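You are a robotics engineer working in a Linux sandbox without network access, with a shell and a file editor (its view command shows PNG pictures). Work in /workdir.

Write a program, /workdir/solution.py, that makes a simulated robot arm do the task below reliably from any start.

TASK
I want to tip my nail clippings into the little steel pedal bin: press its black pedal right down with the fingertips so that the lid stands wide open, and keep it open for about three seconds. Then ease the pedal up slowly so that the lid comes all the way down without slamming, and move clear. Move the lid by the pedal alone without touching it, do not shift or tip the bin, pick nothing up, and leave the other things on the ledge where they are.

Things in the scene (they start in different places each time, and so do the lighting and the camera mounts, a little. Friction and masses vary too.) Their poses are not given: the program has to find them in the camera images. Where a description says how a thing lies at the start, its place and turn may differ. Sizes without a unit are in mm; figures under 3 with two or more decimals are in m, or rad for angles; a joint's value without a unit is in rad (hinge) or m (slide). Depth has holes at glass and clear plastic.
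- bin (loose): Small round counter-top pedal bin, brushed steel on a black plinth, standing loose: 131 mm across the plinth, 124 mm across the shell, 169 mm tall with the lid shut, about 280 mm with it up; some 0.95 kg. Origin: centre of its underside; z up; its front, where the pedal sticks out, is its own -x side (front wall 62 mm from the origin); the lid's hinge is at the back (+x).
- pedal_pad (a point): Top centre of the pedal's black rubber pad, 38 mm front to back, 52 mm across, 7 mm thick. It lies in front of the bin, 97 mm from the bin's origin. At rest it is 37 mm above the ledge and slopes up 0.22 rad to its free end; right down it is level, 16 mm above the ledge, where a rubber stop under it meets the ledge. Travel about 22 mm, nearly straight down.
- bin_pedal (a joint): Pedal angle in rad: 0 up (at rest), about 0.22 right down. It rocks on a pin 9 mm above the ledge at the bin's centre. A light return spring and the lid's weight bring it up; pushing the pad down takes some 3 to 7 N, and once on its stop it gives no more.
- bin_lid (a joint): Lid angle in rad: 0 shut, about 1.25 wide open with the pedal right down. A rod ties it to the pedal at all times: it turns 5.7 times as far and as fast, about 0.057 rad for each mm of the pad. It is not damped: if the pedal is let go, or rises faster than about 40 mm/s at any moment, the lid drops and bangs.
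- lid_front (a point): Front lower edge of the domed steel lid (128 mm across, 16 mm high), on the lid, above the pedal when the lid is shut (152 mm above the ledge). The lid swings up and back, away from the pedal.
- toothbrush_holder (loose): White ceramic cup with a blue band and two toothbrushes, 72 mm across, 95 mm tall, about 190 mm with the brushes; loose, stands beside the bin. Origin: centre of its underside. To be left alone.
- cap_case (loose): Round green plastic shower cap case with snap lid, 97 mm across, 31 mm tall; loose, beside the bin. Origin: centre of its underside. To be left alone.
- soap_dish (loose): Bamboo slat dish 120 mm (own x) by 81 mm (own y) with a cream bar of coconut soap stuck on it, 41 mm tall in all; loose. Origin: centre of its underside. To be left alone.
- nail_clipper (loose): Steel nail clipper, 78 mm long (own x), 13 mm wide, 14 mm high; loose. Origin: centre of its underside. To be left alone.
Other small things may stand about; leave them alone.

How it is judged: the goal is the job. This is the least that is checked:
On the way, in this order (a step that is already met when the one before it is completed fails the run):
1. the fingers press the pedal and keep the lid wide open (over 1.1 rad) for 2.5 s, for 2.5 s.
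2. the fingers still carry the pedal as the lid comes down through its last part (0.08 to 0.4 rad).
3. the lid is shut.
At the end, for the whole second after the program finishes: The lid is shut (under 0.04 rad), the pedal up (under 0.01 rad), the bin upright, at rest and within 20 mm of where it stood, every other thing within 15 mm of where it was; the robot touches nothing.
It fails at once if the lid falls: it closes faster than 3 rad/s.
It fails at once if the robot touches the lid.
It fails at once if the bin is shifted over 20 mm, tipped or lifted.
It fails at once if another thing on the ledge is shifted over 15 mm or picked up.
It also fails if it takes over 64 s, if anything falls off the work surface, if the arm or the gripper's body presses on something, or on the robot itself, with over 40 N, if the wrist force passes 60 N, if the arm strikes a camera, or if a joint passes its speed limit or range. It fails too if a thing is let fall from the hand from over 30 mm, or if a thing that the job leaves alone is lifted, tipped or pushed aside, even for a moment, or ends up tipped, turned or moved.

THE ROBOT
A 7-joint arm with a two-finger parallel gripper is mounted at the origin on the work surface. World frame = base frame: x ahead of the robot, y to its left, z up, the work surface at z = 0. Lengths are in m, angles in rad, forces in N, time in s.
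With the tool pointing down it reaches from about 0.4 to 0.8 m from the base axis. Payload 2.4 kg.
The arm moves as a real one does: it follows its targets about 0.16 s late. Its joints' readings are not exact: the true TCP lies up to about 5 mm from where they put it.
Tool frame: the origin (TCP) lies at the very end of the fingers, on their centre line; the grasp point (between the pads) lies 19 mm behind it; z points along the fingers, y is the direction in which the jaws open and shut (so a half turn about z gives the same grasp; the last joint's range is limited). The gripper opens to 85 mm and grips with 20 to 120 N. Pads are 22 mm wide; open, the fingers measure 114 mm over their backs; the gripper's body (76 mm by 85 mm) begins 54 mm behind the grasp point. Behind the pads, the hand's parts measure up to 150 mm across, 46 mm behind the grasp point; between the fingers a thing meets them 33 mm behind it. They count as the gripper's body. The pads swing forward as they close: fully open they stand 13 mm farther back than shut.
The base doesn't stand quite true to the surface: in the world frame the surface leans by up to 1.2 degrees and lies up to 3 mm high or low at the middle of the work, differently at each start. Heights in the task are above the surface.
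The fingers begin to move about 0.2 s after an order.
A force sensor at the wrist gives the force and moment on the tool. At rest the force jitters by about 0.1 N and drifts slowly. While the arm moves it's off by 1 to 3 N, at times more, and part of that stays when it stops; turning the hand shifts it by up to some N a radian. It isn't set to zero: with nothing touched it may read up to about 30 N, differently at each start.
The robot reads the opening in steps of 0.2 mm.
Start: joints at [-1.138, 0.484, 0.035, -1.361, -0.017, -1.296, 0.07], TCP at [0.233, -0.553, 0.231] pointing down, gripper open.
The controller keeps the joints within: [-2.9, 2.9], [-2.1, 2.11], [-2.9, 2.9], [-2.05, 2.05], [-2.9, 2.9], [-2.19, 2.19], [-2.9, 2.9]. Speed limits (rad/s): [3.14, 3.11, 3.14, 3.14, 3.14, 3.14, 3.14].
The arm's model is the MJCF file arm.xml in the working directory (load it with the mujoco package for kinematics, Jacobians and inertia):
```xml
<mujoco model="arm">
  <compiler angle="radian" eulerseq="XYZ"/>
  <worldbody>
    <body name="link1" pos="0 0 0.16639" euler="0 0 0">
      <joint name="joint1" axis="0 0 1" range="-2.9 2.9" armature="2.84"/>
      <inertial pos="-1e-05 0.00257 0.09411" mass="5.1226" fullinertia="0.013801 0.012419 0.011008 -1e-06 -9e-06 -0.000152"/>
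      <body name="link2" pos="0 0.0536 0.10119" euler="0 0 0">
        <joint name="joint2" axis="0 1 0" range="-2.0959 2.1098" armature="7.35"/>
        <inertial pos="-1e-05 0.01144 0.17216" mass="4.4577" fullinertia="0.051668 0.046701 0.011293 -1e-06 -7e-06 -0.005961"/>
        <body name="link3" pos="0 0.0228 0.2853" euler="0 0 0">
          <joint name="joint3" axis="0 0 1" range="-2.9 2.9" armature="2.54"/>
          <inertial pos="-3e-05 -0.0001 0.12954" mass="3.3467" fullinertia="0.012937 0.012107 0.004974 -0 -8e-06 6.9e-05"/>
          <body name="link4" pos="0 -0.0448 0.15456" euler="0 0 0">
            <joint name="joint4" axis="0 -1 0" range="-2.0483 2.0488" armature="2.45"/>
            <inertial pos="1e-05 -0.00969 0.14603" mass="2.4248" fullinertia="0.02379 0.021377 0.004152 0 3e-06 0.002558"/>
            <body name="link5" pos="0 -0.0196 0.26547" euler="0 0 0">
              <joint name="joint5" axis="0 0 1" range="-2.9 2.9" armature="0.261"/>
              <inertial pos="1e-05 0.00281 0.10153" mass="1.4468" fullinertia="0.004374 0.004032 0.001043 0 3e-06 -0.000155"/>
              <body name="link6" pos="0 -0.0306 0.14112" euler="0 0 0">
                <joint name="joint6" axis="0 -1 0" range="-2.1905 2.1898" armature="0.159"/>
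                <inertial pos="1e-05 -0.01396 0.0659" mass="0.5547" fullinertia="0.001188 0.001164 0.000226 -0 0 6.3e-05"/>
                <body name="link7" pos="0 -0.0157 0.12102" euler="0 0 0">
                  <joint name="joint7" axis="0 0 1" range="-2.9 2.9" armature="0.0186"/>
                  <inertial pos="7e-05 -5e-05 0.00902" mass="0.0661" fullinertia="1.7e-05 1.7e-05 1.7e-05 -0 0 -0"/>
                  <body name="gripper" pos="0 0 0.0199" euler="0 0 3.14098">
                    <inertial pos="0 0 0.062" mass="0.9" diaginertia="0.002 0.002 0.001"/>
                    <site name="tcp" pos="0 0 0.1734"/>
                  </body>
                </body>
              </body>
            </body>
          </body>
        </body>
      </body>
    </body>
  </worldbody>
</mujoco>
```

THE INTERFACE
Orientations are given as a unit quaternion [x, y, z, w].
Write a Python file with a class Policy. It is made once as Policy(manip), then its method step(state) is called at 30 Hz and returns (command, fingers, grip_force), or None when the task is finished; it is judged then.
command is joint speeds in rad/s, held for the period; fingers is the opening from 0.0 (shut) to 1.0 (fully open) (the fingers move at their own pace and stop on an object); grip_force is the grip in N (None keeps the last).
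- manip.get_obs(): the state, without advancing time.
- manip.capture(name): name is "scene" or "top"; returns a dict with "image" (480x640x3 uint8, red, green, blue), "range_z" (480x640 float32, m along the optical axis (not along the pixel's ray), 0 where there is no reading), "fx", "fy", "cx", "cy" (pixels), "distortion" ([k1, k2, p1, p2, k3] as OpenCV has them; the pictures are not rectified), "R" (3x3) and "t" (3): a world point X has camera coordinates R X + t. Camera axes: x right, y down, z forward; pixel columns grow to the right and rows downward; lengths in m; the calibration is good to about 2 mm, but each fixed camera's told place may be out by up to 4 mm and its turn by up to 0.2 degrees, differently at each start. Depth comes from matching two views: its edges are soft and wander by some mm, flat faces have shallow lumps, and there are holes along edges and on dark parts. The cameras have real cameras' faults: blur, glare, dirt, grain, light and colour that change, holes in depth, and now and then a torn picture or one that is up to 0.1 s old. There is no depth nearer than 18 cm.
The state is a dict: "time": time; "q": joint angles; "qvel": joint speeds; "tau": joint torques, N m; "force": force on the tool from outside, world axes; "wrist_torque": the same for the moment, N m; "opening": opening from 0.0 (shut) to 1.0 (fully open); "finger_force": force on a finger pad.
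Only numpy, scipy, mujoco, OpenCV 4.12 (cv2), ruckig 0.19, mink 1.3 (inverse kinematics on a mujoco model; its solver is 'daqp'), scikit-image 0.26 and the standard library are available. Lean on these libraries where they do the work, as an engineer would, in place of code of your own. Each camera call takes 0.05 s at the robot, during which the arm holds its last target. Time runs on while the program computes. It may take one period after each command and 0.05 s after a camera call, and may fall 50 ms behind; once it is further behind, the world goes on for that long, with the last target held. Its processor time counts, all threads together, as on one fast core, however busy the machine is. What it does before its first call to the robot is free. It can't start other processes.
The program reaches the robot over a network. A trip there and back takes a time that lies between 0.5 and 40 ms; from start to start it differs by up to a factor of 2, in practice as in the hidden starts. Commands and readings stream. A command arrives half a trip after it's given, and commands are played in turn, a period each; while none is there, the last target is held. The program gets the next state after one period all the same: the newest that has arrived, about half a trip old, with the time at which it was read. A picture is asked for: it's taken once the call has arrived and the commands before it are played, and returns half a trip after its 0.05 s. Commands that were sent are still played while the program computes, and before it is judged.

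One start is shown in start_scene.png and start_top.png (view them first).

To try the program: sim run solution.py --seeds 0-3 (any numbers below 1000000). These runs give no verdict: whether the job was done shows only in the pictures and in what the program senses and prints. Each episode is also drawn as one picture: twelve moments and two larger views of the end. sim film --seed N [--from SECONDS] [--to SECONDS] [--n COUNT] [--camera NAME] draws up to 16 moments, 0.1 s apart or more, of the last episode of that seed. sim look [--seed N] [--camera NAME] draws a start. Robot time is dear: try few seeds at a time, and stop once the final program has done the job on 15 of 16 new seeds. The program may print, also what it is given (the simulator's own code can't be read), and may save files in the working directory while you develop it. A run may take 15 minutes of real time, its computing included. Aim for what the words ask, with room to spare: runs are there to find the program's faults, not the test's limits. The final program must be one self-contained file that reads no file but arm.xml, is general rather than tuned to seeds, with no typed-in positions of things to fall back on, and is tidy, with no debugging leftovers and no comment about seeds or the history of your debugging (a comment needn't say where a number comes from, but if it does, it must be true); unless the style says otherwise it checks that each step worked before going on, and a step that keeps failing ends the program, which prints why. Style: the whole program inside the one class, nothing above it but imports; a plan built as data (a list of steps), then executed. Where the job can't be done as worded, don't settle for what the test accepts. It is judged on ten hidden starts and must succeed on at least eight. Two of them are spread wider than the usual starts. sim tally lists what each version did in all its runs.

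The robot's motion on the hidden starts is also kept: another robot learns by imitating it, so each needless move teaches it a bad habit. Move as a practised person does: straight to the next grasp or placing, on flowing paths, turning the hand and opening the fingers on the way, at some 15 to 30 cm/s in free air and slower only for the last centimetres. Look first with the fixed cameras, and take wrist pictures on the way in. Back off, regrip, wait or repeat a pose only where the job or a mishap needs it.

View /workdir/start_scene.png

View /workdir/start_top.png

```bash
cd /workdir; ls -la; sim --help; sim run --help; sim look --help; sim film --help; nproc; python -V
```

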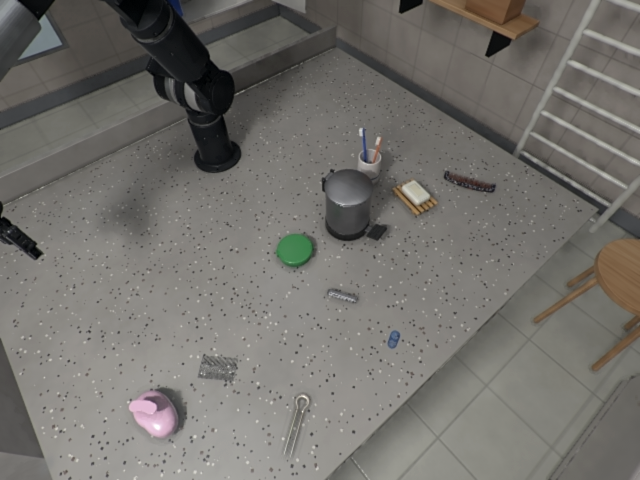

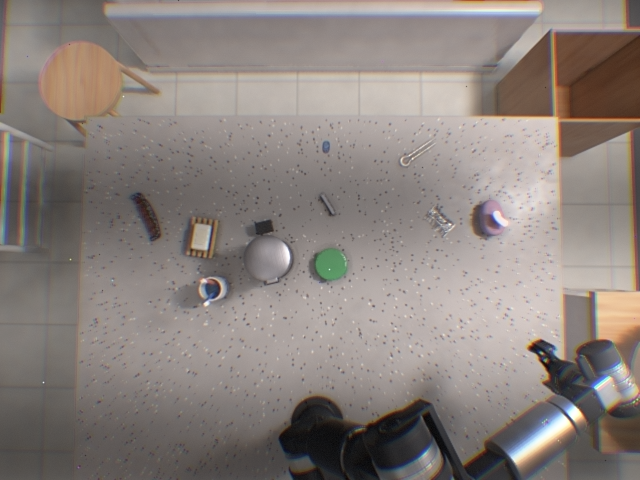

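```text
total 752
drwxr-xr-x  3 agent agent   4096 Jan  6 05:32 .
drwxr-xr-x 23 root  root    4096 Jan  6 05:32 ..
-rw-r--r--  1 agent agent   2407 Jan  1  1970 arm.xml
drwxr-xr-x  2 agent agent   4096 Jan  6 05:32 pics
-rw-r--r--  1 agent agent 361750 Jan  1  1970 start_scene.png
-rw-r--r--  1 agent agent 389050 Jan  1  1970 start_top.png
usage: sim [-h] {run,look,film,tally} ...

positional arguments:
  {run,look,film,tally}

options:
  -h, --help            show this help message and exit
usage: sim run [-h] [--seeds SEEDS] [--film] program

positional arguments:
  program

options:
  -h, --help     show this help message and exit
  --seeds SEEDS
  --film
usage: sim look [-h] [--seed SEED] [--camera CAMERA]

options:
  -h, --help       show this help message and exit
  --seed SEED
  --camera CAMERA
usage: sim film [-h] [--seed SEED] [--from START] [--to STOP] [--n N]
                [--camera CAMERA]

options:
  -h, --help       show this help message and exit
  --seed SEED
  --from START
  --to STOP
  --n N
  --camera CAMERA
4
Python 3.13.15
```

```bash
cd /workdir; for s in 1 2 3 4 5 6; do sim look --seed $s --camera top; done; ls pics; sim tally
```

```text
picture: /workdir/pics/look_1.png
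picture: /workdir/pics/look_2.png
picture: /workdir/pics/look_3.png
picture: /workdir/pics/look_4.png
picture: /workdir/pics/look_5.png
picture: /workdir/pics/look_6.png
look_1.png
look_2.png
look_3.png
look_4.png
look_5.png
look_6.png
no runs yet
```

```bash
cd /workdir; python -c "
import cv2,numpy as np
im=[cv2.imread(f'pics/look_{i}.png') for i in range(1,7)]
print(im[0].shape)
cv2.imwrite('m.png',np.vstack([np.hstack(im[:3]),np.hstack(im[3:])]))"
```

View /workdir/m.png

```text
(480, 640, 3)
```

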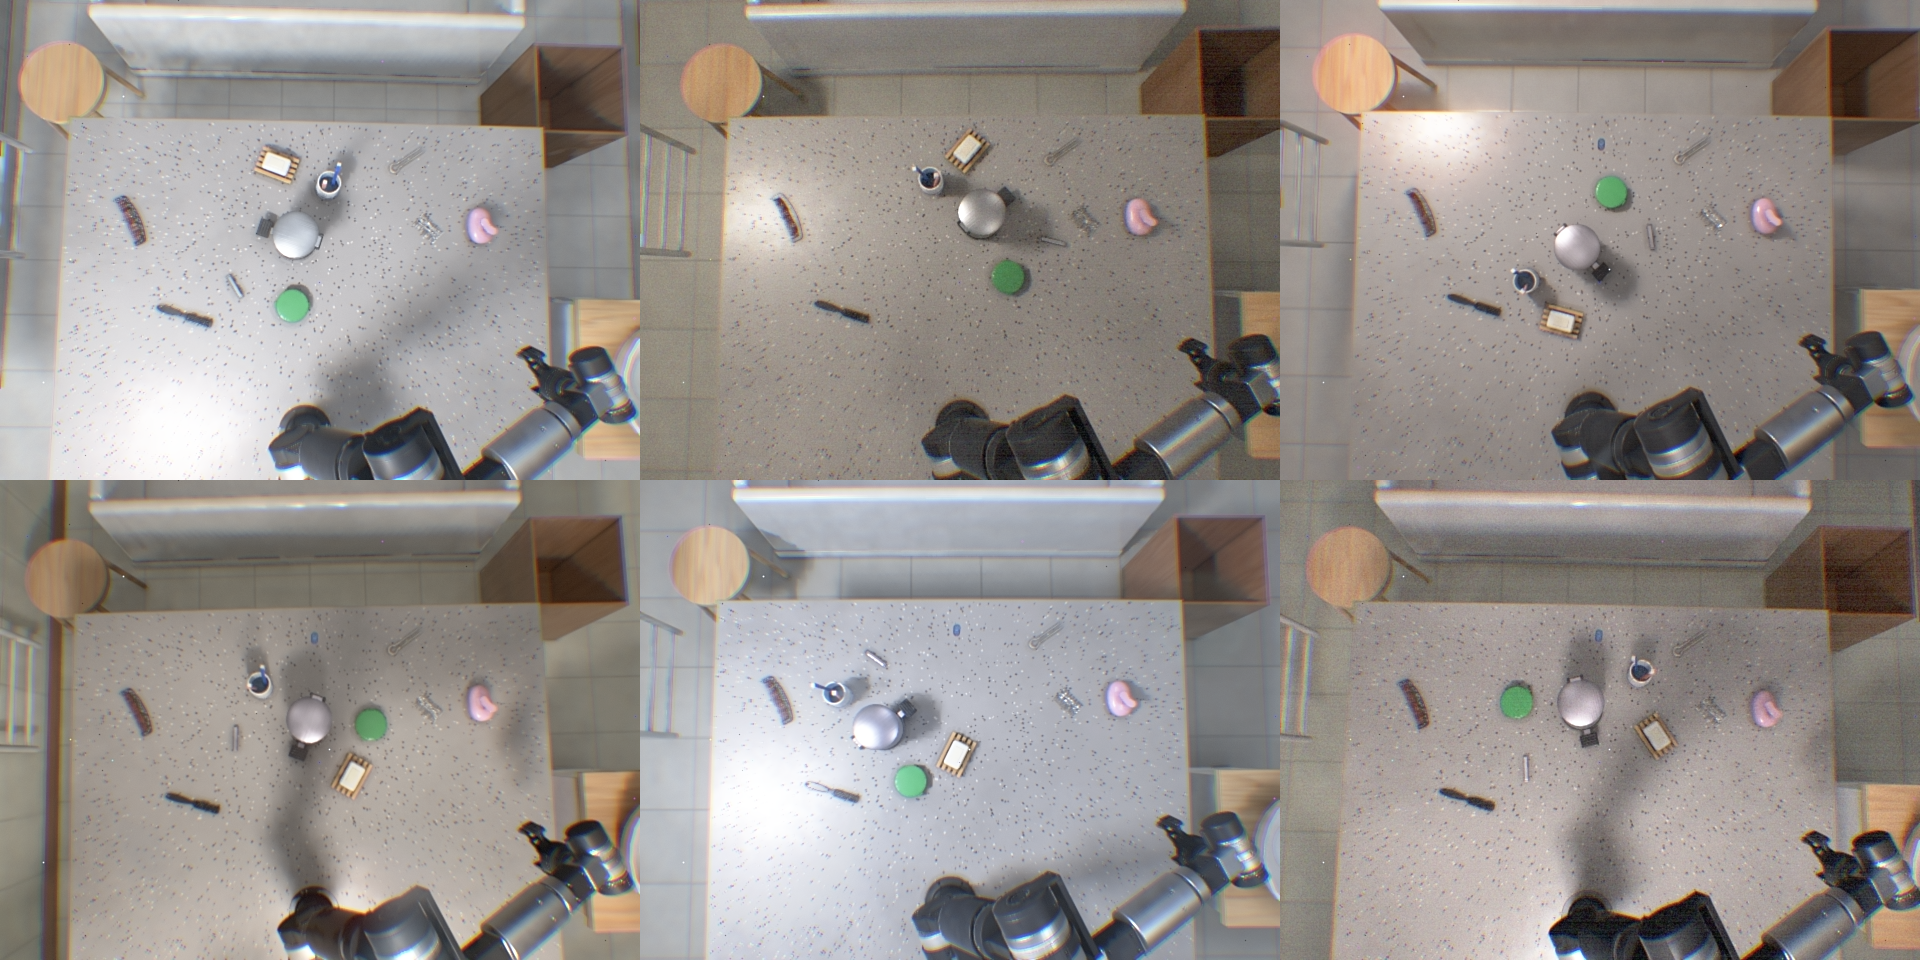

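```bash
cd /workdir; mkdir -p data; cat > grab.py <<'E'
import numpy as np, pickle, glob, os, time
class Policy:
    def __init__(s, m):
        s.m=m
    def step(s, st):
        d={'state':st}
        for n in ('top','scene'):
            d[n]=[s.m.capture(n) for _ in range(3)]
        pickle.dump(d,open('data/g_%d.pkl'%time.time_ns(),'wb'))
        print(st)
        return None
E
sim run grab.py --seeds 0-11; ls data
```

```text
seed 0: ran (1.68 s)
  peaks (forces smoothed over 0.04 s; joint_speed as a share of its limit): {'wrist_N': 0.02, 'joint_speed': 0.0}
  printed:
    {'time': 0.0, 'q': array([-1.13828713,  0.48551773,  0.03537166, -1.36186195, -0.01701004,
           -1.29650759,  0.07010223]), 'qvel': array([-0.00107779, -0.00033929, -0.00058666, -0.00033078,  0.00056467,
            0.0024471 ,  0.00026174]), 'tau': array([-2.12839406e-01, -3.49308004e+01, -1.55949972e+00,  1.42617864e+01,
           -6.22488961e-01,  1.01535702e-03,  8.20342227e-03]), 'force': array([  7.56796052,  14.85758492, -24.90635439]), 'wrist_torque': array([ 0.46450358, -0.02441808,  0.12324209]), 'finger_force': 0.0, 'opening': 0.9993442622950818}
seed 1: ran (1.73 s)
  peaks (forces smoothed over 0.04 s; joint_speed as a share of its limit): {'wrist_N': 0.03, 'joint_speed': 0.0}
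  printed:
    {'time': 0.0, 'q': array([-1.13833463,  0.48451984,  0.03535644, -1.36186582, -0.01701562,
           -1.2964976 ,  0.07009923]), 'qvel': array([-8.43027632e-04, -7.12473761e-05,  8.58051769e-04,  9.09962334e-04,
            6.32195801e-04,  7.98182174e-04,  2.92438799e-04]), 'tau': array([ 5.10962290e-01, -3.91745584e+01, -1.25605646e+00,  1.42558075e+01,
           -5.72635678e-01, -2.83011514e-03,  8.06670236e-03]), 'force': array([  2.29872848, -13.94174262,  -6.41643901]), 'wrist_torque': array([ 0.03853019, -0.01397398,  0.01589533]), 'finger_force': 0.0, 'opening': 0.9993442622950818}
seed 2: ran (1.7 s)
  peaks (forces smoothed over 0.04 s; joint_speed as a share of its limit): {'wrist_N': 0.02, 'joint_speed': 0.0}
  printed:
    {'time': 0.0, 'q': array([-1.13827234,  0.48551845,  0.03537333, -1.36186232, -0.01700973,
           -1.29650315,  0.0701003 ]), 'qvel': array([ 6.56646032e-04,  2.98233547e-04,  5.05083785e-04, -1.08260988e-03,
            8.61886939e-04,  7.65416602e-04,  5.63892587e-05]), 'tau': array([-3.93332849e-01, -3.49004149e+01, -1.63991515e+00,  1.42664302e+01,
           -6.29957449e-01,  3.27847512e-03, -1.38285721e-03]), 'force': array([ -0.56304777,  -5.49554591, -21.31476647]), 'wrist_torque': array([ 0.14566181, -0.30765186,  0.07322413]), 'finger_force': 0.0, 'opening': 0.9993442622950818}
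seed 3: ran (1.71 s)
  peaks (forces smoothed over 0.04 s; joint_speed as a share of its limit): {'wrist_N': 0.02, 'joint_speed': 0.0}
  printed:
    {'time': 0.0, 'q': array([-1.1382523 ,  0.4855321 ,  0.03538174, -1.36185824, -0.01700332,
           -1.29649253,  0.07010069]), 'qvel': array([ 1.52926271e-04,  1.97130135e-04, -4.96973867e-04, -3.46209505e-04,
            2.10687799e-04, -7.46814375e-04, -7.45420585e-05]), 'tau': array([-6.86129242e-01, -3.53645268e+01, -1.85381345e+00,  1.41703610e+01,
           -6.50318483e-01, -2.52421232e-02,  9.89434018e-03]), 'force': array([ 6.9452384 , -0.16117548,  0.38833198]), 'wrist_torque': array([-0.00921574, -0.09558775,  0.04655691]), 'finger_force': 0.0, 'opening': 0.9993442622950818}
seed 4: ran (1.71 s)
  peaks (forces smoothed over 0.04 s; joint_speed as a share of its limit): {'wrist_N': 0.02, 'joint_speed': 0.0}
  printed:
    {'time': 0.0, 'q': array([-1.13832853,  0.48552688,  0.03535979, -1.36185826, -0.01701442,
           -1.29649589,  0.07009777]), 'qvel': array([-2.83312863e-04, -4.61922104e-04, -9.71121789e-04,  4.01631954e-04,
            6.54079487e-04,  8.04673888e-06, -3.90370179e-04]), 'tau': array([ 4.21743632e-01, -3.52161712e+01, -1.33663100e+00,  1.42097669e+01,
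           -5.88217928e-01, -5.53610858e-03, -3.60602749e-03]), 'force': array([-17.13401915,  -1.31183996,  -5.25245874]), 'wrist_torque': array([-0.05679731,  0.45612264,  0.13773201]), 'finger_force': 0.0, 'opening': 0.9993442622950818}
seed 5: ran (1.72 s)
  peaks (forces smoothed over 0.04 s; joint_speed as a share of its limit): {'wrist_N': 0.03, 'joint_speed': 0.0}
  printed:
    {'time': 0.0, 'q': array([-1.13827633,  0.48451853,  0.03537061, -1.36186895, -0.01700794,
           -1.29650963,  0.07009715]), 'qvel': array([-0.00042569, -0.00096276,  0.00029833,  0.00040707, -0.00021079,
           -0.00240444, -0.00037992]), 'tau': array([-3.38755305e-01, -3.88636525e+01, -1.57942717e+00,  1.42920027e+01,
           -6.32764943e-01,  1.31800557e-02,  1.18124365e-02]), 'force': array([  3.52967439, -17.5227086 ,  -3.37930226]), 'wrist_torque': array([-1.19117625, -0.14011773, -0.49169793]), 'finger_force': 0.0, 'opening': 0.9993442622950818}
seed 6: ran (1.73 s)
  peaks (forces smoothed over 0.04 s; joint_speed as a share of its limit): {'wrist_N': 0.03, 'joint_speed': 0.0}
  printed:
    {'time': 0.0, 'q': array([-1.13832544,  0.48451812,  0.035359  , -1.36186664, -0.01701622,
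           -1.29650251,  0.07009957]), 'qvel': array([ 3.89291391e-05, -5.79613683e-04, -4.91503787e-04,  8.74622360e-04,
           -1.04345789e-04, -8.96530773e-04,  2.35665301e-04]), 'tau': array([ 3.58710698e-01, -3.90692454e+01, -1.31335540e+00,  1.42672837e+01,
           -5.97071960e-01,  7.10518289e-03,  1.87793155e-03]), 'force': array([-7.88444923, 19.67272322,  2.21572332]), 'wrist_torque': array([ 0.60529407,  0.31035353, -0.60069092]), 'finger_force': 0.0, 'opening': 0.9993442622950818}
seed 7: ran (1.7 s)
  peaks (forces smoothed over 0.04 s; joint_speed as a share of its limit): {'wrist_N': 0.03, 'joint_speed': 0.0}
  printed:
    {'time': 0.0, 'q': array([-1.13826011,  0.48551873,  0.03537699, -1.36186499, -0.01700594,
           -1.29650648,  0.07009961]), 'qvel': array([-1.35413984e-05,  7.34715270e-05,  5.46313044e-04, -3.28303184e-04,
            4.26887311e-04, -1.20129678e-04, -6.51003068e-04]), 'tau': array([-8.55821332e-01, -3.49148157e+01, -1.74238979e+00,  1.42732354e+01,
           -6.47688322e-01, -7.91138414e-03,  8.83747005e-03]), 'force': array([  4.11498488, -13.83500608,   1.56907699]), 'wrist_torque': array([-0.33630642, -0.10777381, -0.12586003]), 'finger_force': 0.0, 'opening': 0.9993442622950818}
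seed 8: ran (1.68 s)
  peaks (forces smoothed over 0.04 s; joint_speed as a share of its limit): {'wrist_N': 0.02, 'joint_speed': 0.0}
  printed:
    {'time': 0.0, 'q': array([-1.13831668,  0.48451876,  0.03536021, -1.36186198, -0.01701172,
           -1.29649358,  0.07010076]), 'qvel': array([ 9.26497940e-05, -1.86268841e-05,  9.31374423e-05, -3.74188783e-04,
            2.42316411e-04,  5.16145950e-04, -8.14347446e-04]), 'tau': array([ 2.60504531e-01, -3.93479663e+01, -1.41134736e+00,  1.42097153e+01,
           -5.92850033e-01, -1.53425161e-02,  5.83834551e-04]), 'force': array([-0.23124723,  0.9048894 , 12.42051015]), 'wrist_torque': array([ 0.21049452, -0.03705386, -0.00270835]), 'finger_force': 0.0, 'opening': 0.9993442622950818}
seed 9: ran (1.72 s)
  peaks (forces smoothed over 0.04 s; joint_speed as a share of its limit): {'wrist_N': 0.01, 'joint_speed': 0.0}
  printed:
    {'time': 0.0, 'q': array([-1.13833536,  0.48552685,  0.03536008, -1.3618563 , -0.01701791,
           -1.29649361,  0.0701002 ]), 'qvel': array([-4.25159111e-04,  5.38202707e-06,  4.00438597e-04, -3.81667515e-04,
            5.45534442e-04,  1.63579437e-04,  6.16363359e-06]), 'tau': array([ 5.40521552e-01, -3.52993228e+01, -1.27992258e+00,  1.41945852e+01,
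           -5.83208793e-01, -2.83082898e-02, -4.47905053e-03]), 'force': array([ -7.75162509,  -5.19775247, -11.19504797]), 'wrist_torque': array([-0.16325143,  0.02491594,  0.10779179]), 'finger_force': 0.0, 'opening': 0.9993442622950818}
seed 10: ran (1.69 s)
  peaks (forces smoothed over 0.04 s; joint_speed as a share of its limit): {'wrist_N': 0.02, 'joint_speed': 0.0}
  printed:
    {'time': 0.0, 'q': array([-1.13831736,  0.48452152,  0.03535991, -1.36186495, -0.01701262,
           -1.29650598,  0.07009855]), 'qvel': array([ 0.00064484, -0.00064298,  0.0003748 , -0.0001453 , -0.0003943 ,
           -0.00063771,  0.00012248]), 'tau': array([ 2.55151514e-01, -3.89507219e+01, -1.34277888e+00,  1.42764514e+01,
           -5.88929608e-01,  1.29074223e-02, -4.50349535e-03]), 'force': array([ 4.83981555, 25.60936963, 14.92468388]), 'wrist_torque': array([-0.34331564,  0.59684326, -0.91872746]), 'finger_force': 0.0, 'opening': 0.9993442622950818}
seed 11: ran (1.7 s)
  peaks (forces smoothed over 0.04 s; joint_speed as a share of its limit): {'wrist_N': 0.04, 'joint_speed': 0.0}
  printed:
    {'time': 0.0, 'q': array([-1.1382924 ,  0.48553668,  0.03537001, -1.36186059, -0.01700955,
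           -1.29648739,  0.0700998 ]), 'qvel': array([-0.00079665, -0.00080793, -0.00018883, -0.0006289 , -0.00019814,
            0.00033657, -0.00082556]), 'tau': array([-7.45757326e-02, -3.55686723e+01, -1.63626444e+00,  1.41492916e+01,
           -6.26963213e-01, -5.27287542e-02,  4.28896353e-03]), 'force': array([-11.53882461,   7.2942456 ,  -8.71868909]), 'wrist_torque': array([ 0.04753701,  0.00368913, -0.0550153 ]), 'finger_force': 0.0, 'opening': 0.9993442622950818}
12 run
g_1799213605068898722.pkl
g_1799213605189903295.pkl
g_1799213605302698038.pkl
g_1799213605808525578.pkl
g_1799213610479224529.pkl
g_1799213610486709419.pkl
g_1799213610884492875.pkl
g_1799213611953016561.pkl
g_1799213616869592828.pkl
g_1799213616956975123.pkl
g_1799213617146922872.pkl
g_1799213618239340907.pkl
```

```bash
cd /workdir; cat > view.py <<'E'
import pickle,glob,numpy as np,cv2
np.set_printoptions(precision=4,suppress=True)
def cloud(c):
    K=np.array([[c['fx'],0,c['cx']],[0,c['fy'],c['cy']],[0,0,1]])
    u,v=np.meshgrid(np.arange(640.),np.arange(480.))
    n=cv2.undistortPoints(np.stack([u,v],-1).reshape(-1,1,2),K,np.array(c['distortion'])).reshape(480,640,2)
    z=c['range_z']
    P=np.dstack([n*z[...,None],z])
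    return (P-c['t'])@np.array(c['R'])
if __name__=='__main__':
  rows=[]
  for f in sorted(glob.glob('data/g_*'))[:4]:
    d=pickle.load(open(f,'rb'))
    r=[]
    for n in ('top','scene'):
        c=d[n][0]
        print(n,c['fx'],c['cx'],c['cy'],c['distortion'],-np.array(c['R']).T@c['t'])
        P=cloud(c)
        h=cv2.applyColorMap(np.clip((P[...,2]+.02)/.22*255,0,255).astype('u1'),cv2.COLORMAP_TURBO); h[c['range_z']==0]=0
        sl=np.s_[120:350,190:430]
        r+=[cv2.resize(x[sl],None,fx=2,fy=2,interpolation=0) for x in (c['image'][...,::-1],h)]
    rows.append(np.hstack(r))
  cv2.imwrite('m.png',np.vstack(rows))
E
python view.py
```

View /workdir/m.png

```text
top 436.26 310.1 241.93 [-0.0514  0.0538 -0.0002  0.0007 -0.0175] [ 0.4515 -0.0189  1.3241]
scene 390.29 325.39 240.27 [-0.0514  0.0587 -0.0005  0.0008 -0.0193] [ 0.9668 -0.3472  0.8989]
top 436.26 310.1 241.93 [-0.0514  0.0538 -0.0002  0.0007 -0.0175] [ 0.4583 -0.0119  1.3546]
scene 390.29 325.39 240.27 [-0.0514  0.0587 -0.0005  0.0008 -0.0193] [ 0.9684 -0.3406  0.9075]
top 436.26 310.1 241.93 [-0.0514  0.0538 -0.0002  0.0007 -0.0175] [0.482  0.0287 1.3276]
scene 390.29 325.39 240.27 [-0.0514  0.0587 -0.0005  0.0008 -0.0193] [ 0.9951 -0.3382  0.9019]
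top 436.26 310.1 241.93 [-0.0514  0.0538 -0.0002  0.0007 -0.0175] [ 0.4587 -0.0077  1.3454]
scene 390.29 325.39 240.27 [-0.0514  0.0587 -0.0005  0.0008 -0.0193] [ 0.9972 -0.3695  0.9047]
```

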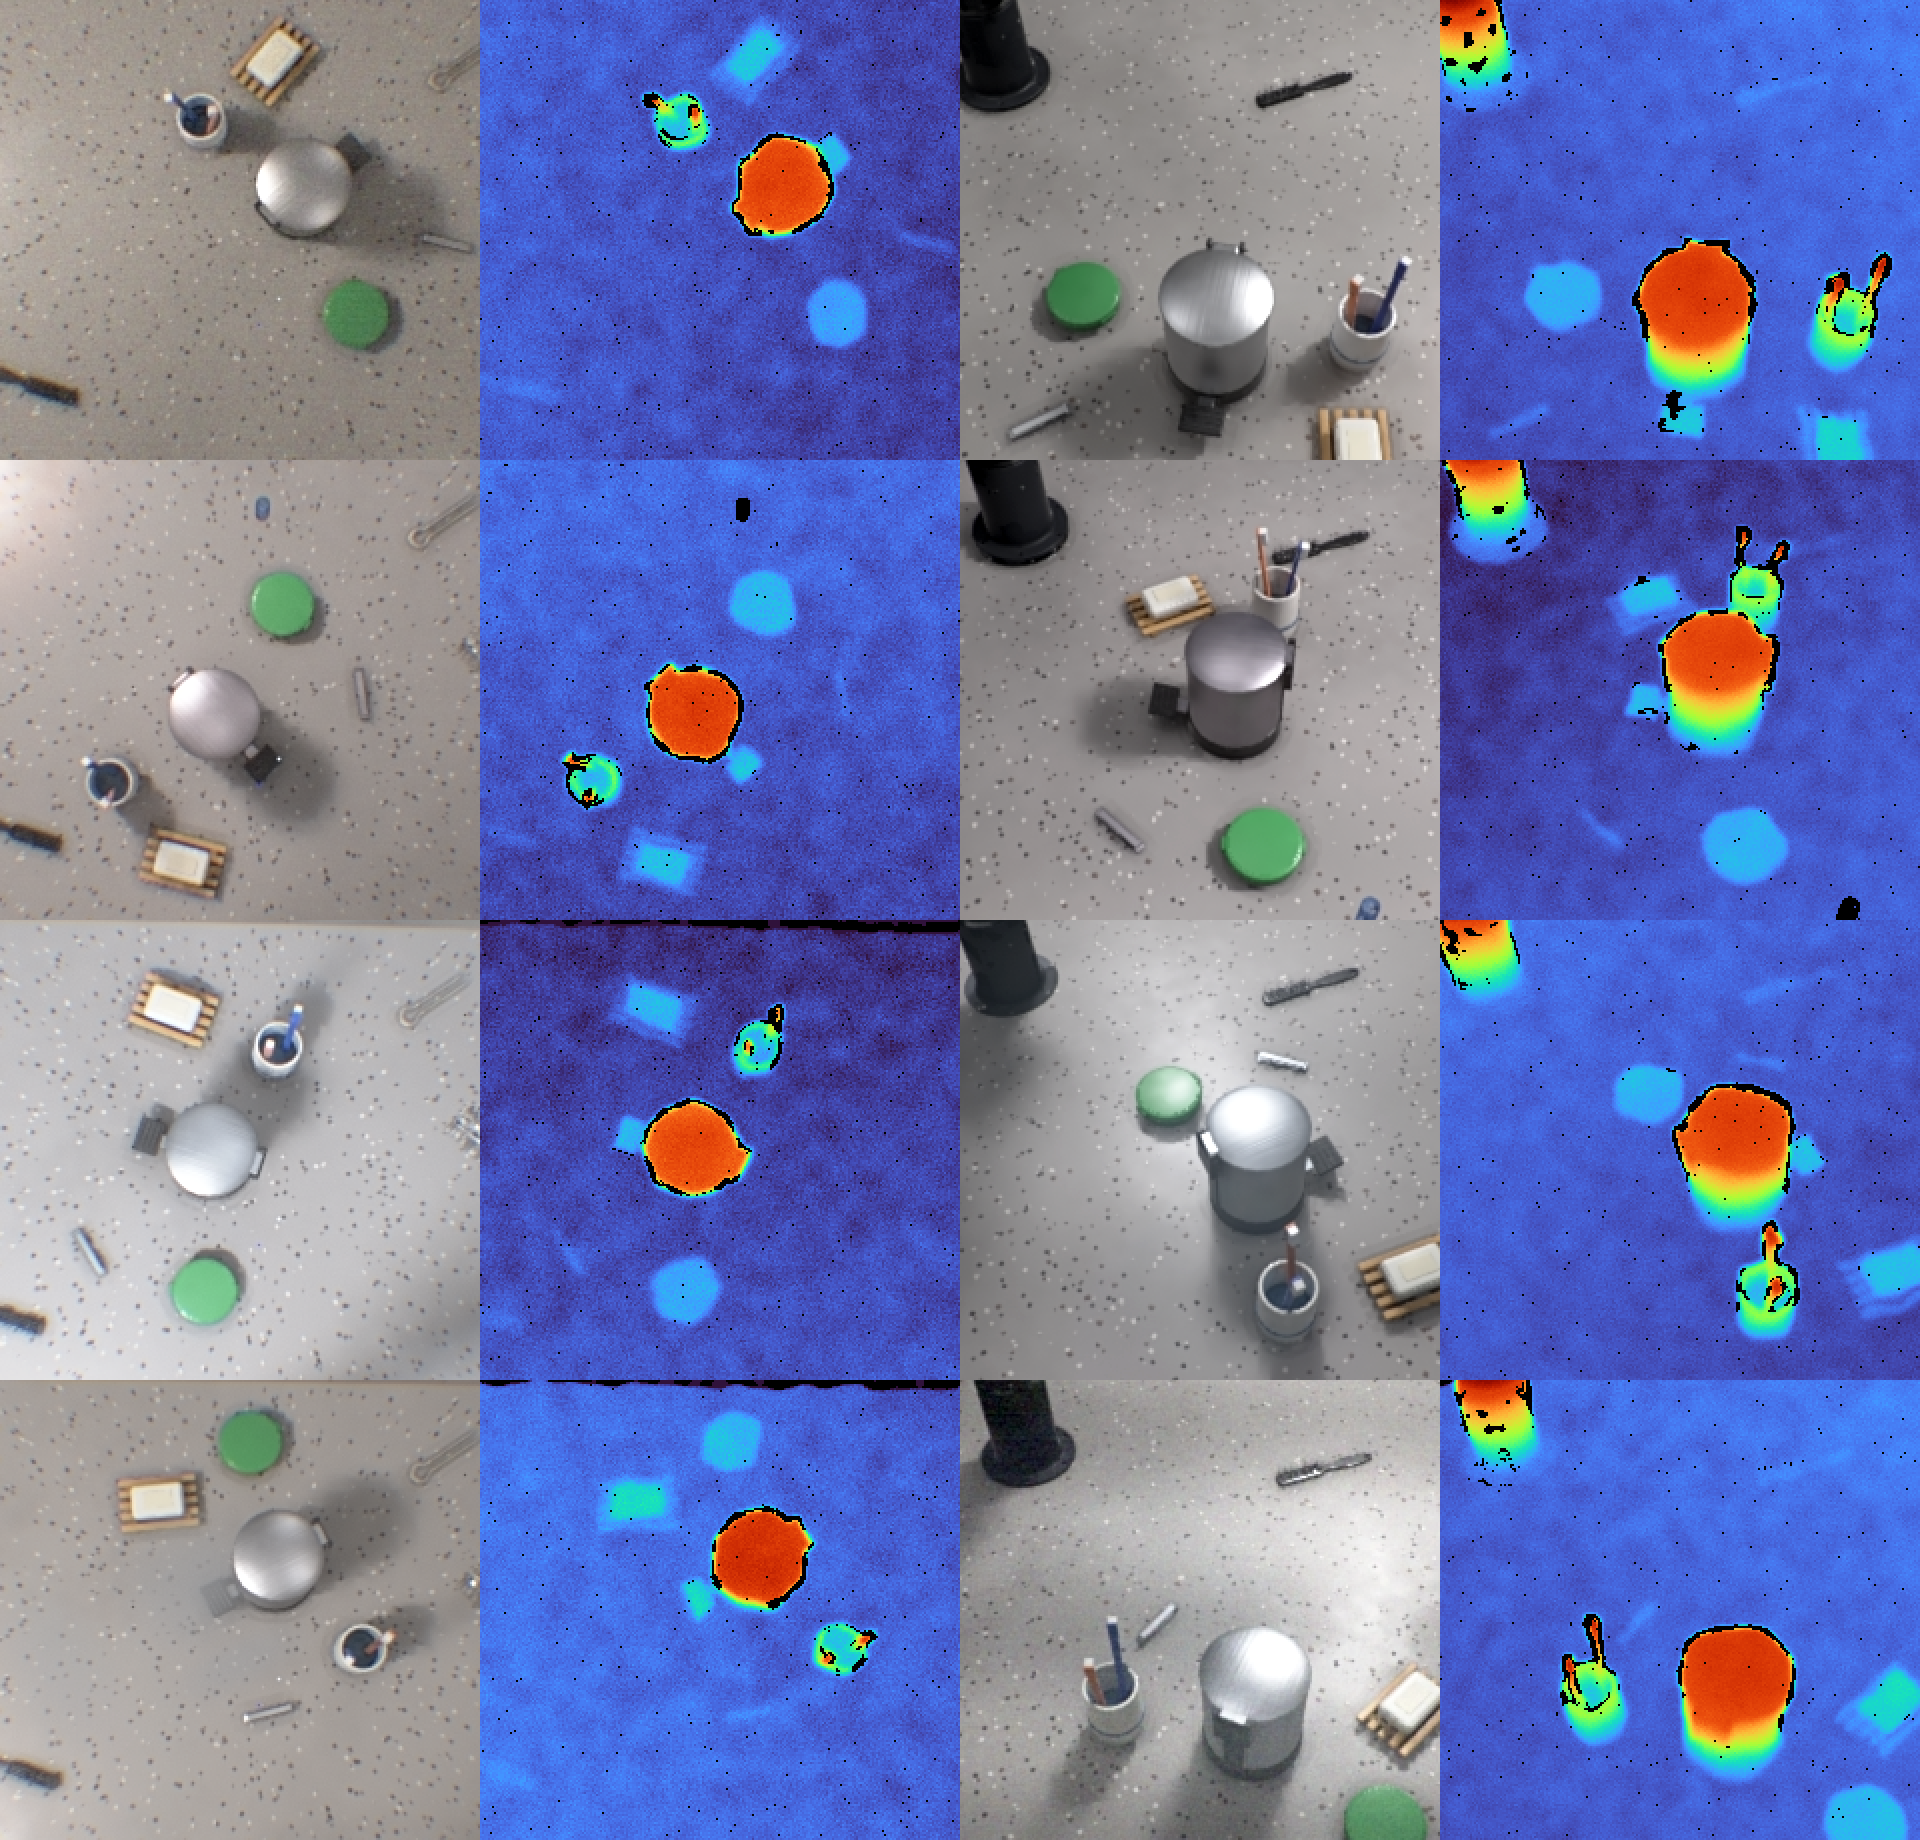

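```bash
cd /workdir; cat > per.py <<'E'
import pickle,glob,numpy as np,cv2,time
from scipy.optimize import least_squares
from view import cloud
def plane(P):
    p=P[::7]; p=p[(abs(p[:,2])<.03)&(p[:,0]>.2)&(p[:,0]<.85)&(abs(p[:,1])<.45)]
    A=np.c_[p[:,:2],np.ones(len(p))]; k=np.ones(len(p),bool)
    for tol in (.012,.007,.005,.005):
        c=np.linalg.lstsq(A[k],p[k,2],rcond=None)[0]; k=abs(A@c-p[:,2])<tol
    return c
def frame(c):
    n=np.array([-c[0],-c[1],1]);n/=np.linalg.norm(n)
    x=np.cross([0,1,0],n);x/=np.linalg.norm(x)
    return np.c_[x,np.cross(n,x),n],np.array([0,0,c[2]])
def proj(c,X):
    K=np.array([[c['fx'],0,c['cx']],[0,c['fy'],c['cy']],[0,0,1]])
    return cv2.projectPoints(X,cv2.Rodrigues(np.array(c['R']))[0],np.array(c['t']),K,np.array(c['distortion']))[0][:,0]
import matplotlib; matplotlib.use('Agg')
E
python -c "import matplotlib" ; sed -i '$d' per.py
cat > t1.py <<'E'
from per import *
rows=[]
for f in sorted(glob.glob('data/g_*')):
    d=pickle.load(open(f,'rb')); r=[]; out=[]
    for n in ('top','scene'):
        c=dict(d[n][0]); Z=np.array([x['range_z'] for x in d[n]]); c['range_z']=np.median(Z,0)
        P=cloud(c)[c['range_z']>0]; pl=plane(P); R,o=frame(pl); Q=(P-o)@R
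        L=Q[(Q[:,2]>.145)&(Q[:,2]<.18)&(Q[:,0]>.25)&(Q[:,0]<.9)&(abs(Q[:,1])<.45)]
        ce=np.median(L[:,:2],0)
        for i in range(5): ce=L[np.linalg.norm(L[:,:2]-ce,axis=1)<.072,:2].mean(0)
        out.append((ce,pl, pl@[*ce,1]))
        rr=np.linalg.norm(Q[:,:2]-ce,axis=1)
        if n=='scene':
            W=Q[(rr<.08)&(Q[:,2]>.05)&(Q[:,2]<.135)]
            w=least_squares(lambda x:np.linalg.norm(W[:,:2]-x,axis=1)-.062,ce,loss='cauchy',f_scale=.002).x
        im=np.zeros((300,300,3),'u1'); S=Q[(abs(Q[:,:2]-ce)<.15).all(1)]; S=S[np.argsort(S[:,2])]
        col=cv2.applyColorMap(np.clip((S[:,2]+.01)/.08*255,0,255).astype('u1'),cv2.COLORMAP_TURBO)[:,0]
        for p,k in zip(S,col): cv2.circle(im,(int(150-(p[1]-ce[1])*1e3),int(150-(p[0]-ce[0])*1e3)),1,k.tolist(),-1)
        for q in (64,74,112): cv2.circle(im,(150,150),q,(255,255,255))
        r.append(im)
    print(out[0][0],(out[1][0]-out[0][0])*1e3,(w-out[0][0])*1e3,out[0][1][:2],out[1][1][:2],round(out[0][2]*1e3,1),round(out[1][2]*1e3,1), np.std((Z[0]-Z[1])[(Z>0).all(0)&(abs(Z[0]-Z[1])<.02)]))
    rows.append(np.hstack(r))
cv2.imwrite('m.png',np.vstack([np.hstack(rows[i:i+3]) for i in range(0,12,3)]))
E
python t1.py
```

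View /workdir/m.png

```text
[ 0.618  -0.0493] [ 8.335  -9.1795] [ 1.1542 -3.8057] [0.0039 0.0147] [0.0021 0.0159] -2.1 2.1 0.0054179616
[0.52 0.04] [ 9.3037 -4.2289] [-2.9058  1.9841] [0.0182 0.003 ] [0.0197 0.0049] 1.2 -1.4 0.005304008
[0.5732 0.0369] [ 15.8878 -13.7405] [ 7.1171 -2.2142] [-0.0162  0.0026] [-0.0155 -0.0004] -4.1 0.3 0.0052026473
[ 0.6425 -0.0429] [13.3071 -8.1443] [2.369  0.8685] [-0.0027  0.0108] [-0.0012  0.0136] 6.7 4.3 0.0054952977
[0.5279 0.2051] [ 14.8363 -14.4417] [ 5.2029 -4.3453] [-0.0006  0.017 ] [-0.0013  0.0154] 2.4 7.7 0.0054295463
[ 0.5773 -0.    ] [ 7.8184 -7.6372] [-3.7505  0.5118] [-0.0123 -0.0023] [-0.0152 -0.0043] 1.9 6.7 0.005087089
[0.6184 0.0278] [ 9.9996 -7.8608] [-1.0284  0.6315] [-0.0142  0.002 ] [-0.0135  0.0044] -3.6 3.6 0.005442175
[0.5207 0.0028] [11.8497 -5.1243] [-1.53    4.9844] [0.012  0.0155] [0.0068 0.0168] 2.4 3.4 0.0052973554
[0.5871 0.006 ] [ 3.3366 -7.5333] [-4.607  -1.5497] [-0.0139 -0.0079] [-0.0132 -0.0042] 1.0 -1.4 0.0052846405
[0.5566 0.1472] [17.2149 -9.5944] [ 4.7358 -0.3131] [-0.0071 -0.0023] [-0.005  -0.0048] -7.6 -1.3 0.005316827
[ 0.5743 -0.0809] [17.6402 -8.6568] [ 6.8967 -0.4734] [-0.0163  0.0113] [-0.0132  0.0092] -2.4 2.4 0.0051504644
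[ 0.5561 -0.0146] [ 13.2765 -11.5929] [-0.1444 -3.3657] [ 0.004  -0.0067] [ 0.0053 -0.0077] -1.4 -3.8 0.0052621346
Traceback (most recent call last):
  File "<string>", line 1, in <module>
    import matplotlib
ModuleNotFoundError: No module named 'matplotlib'
```

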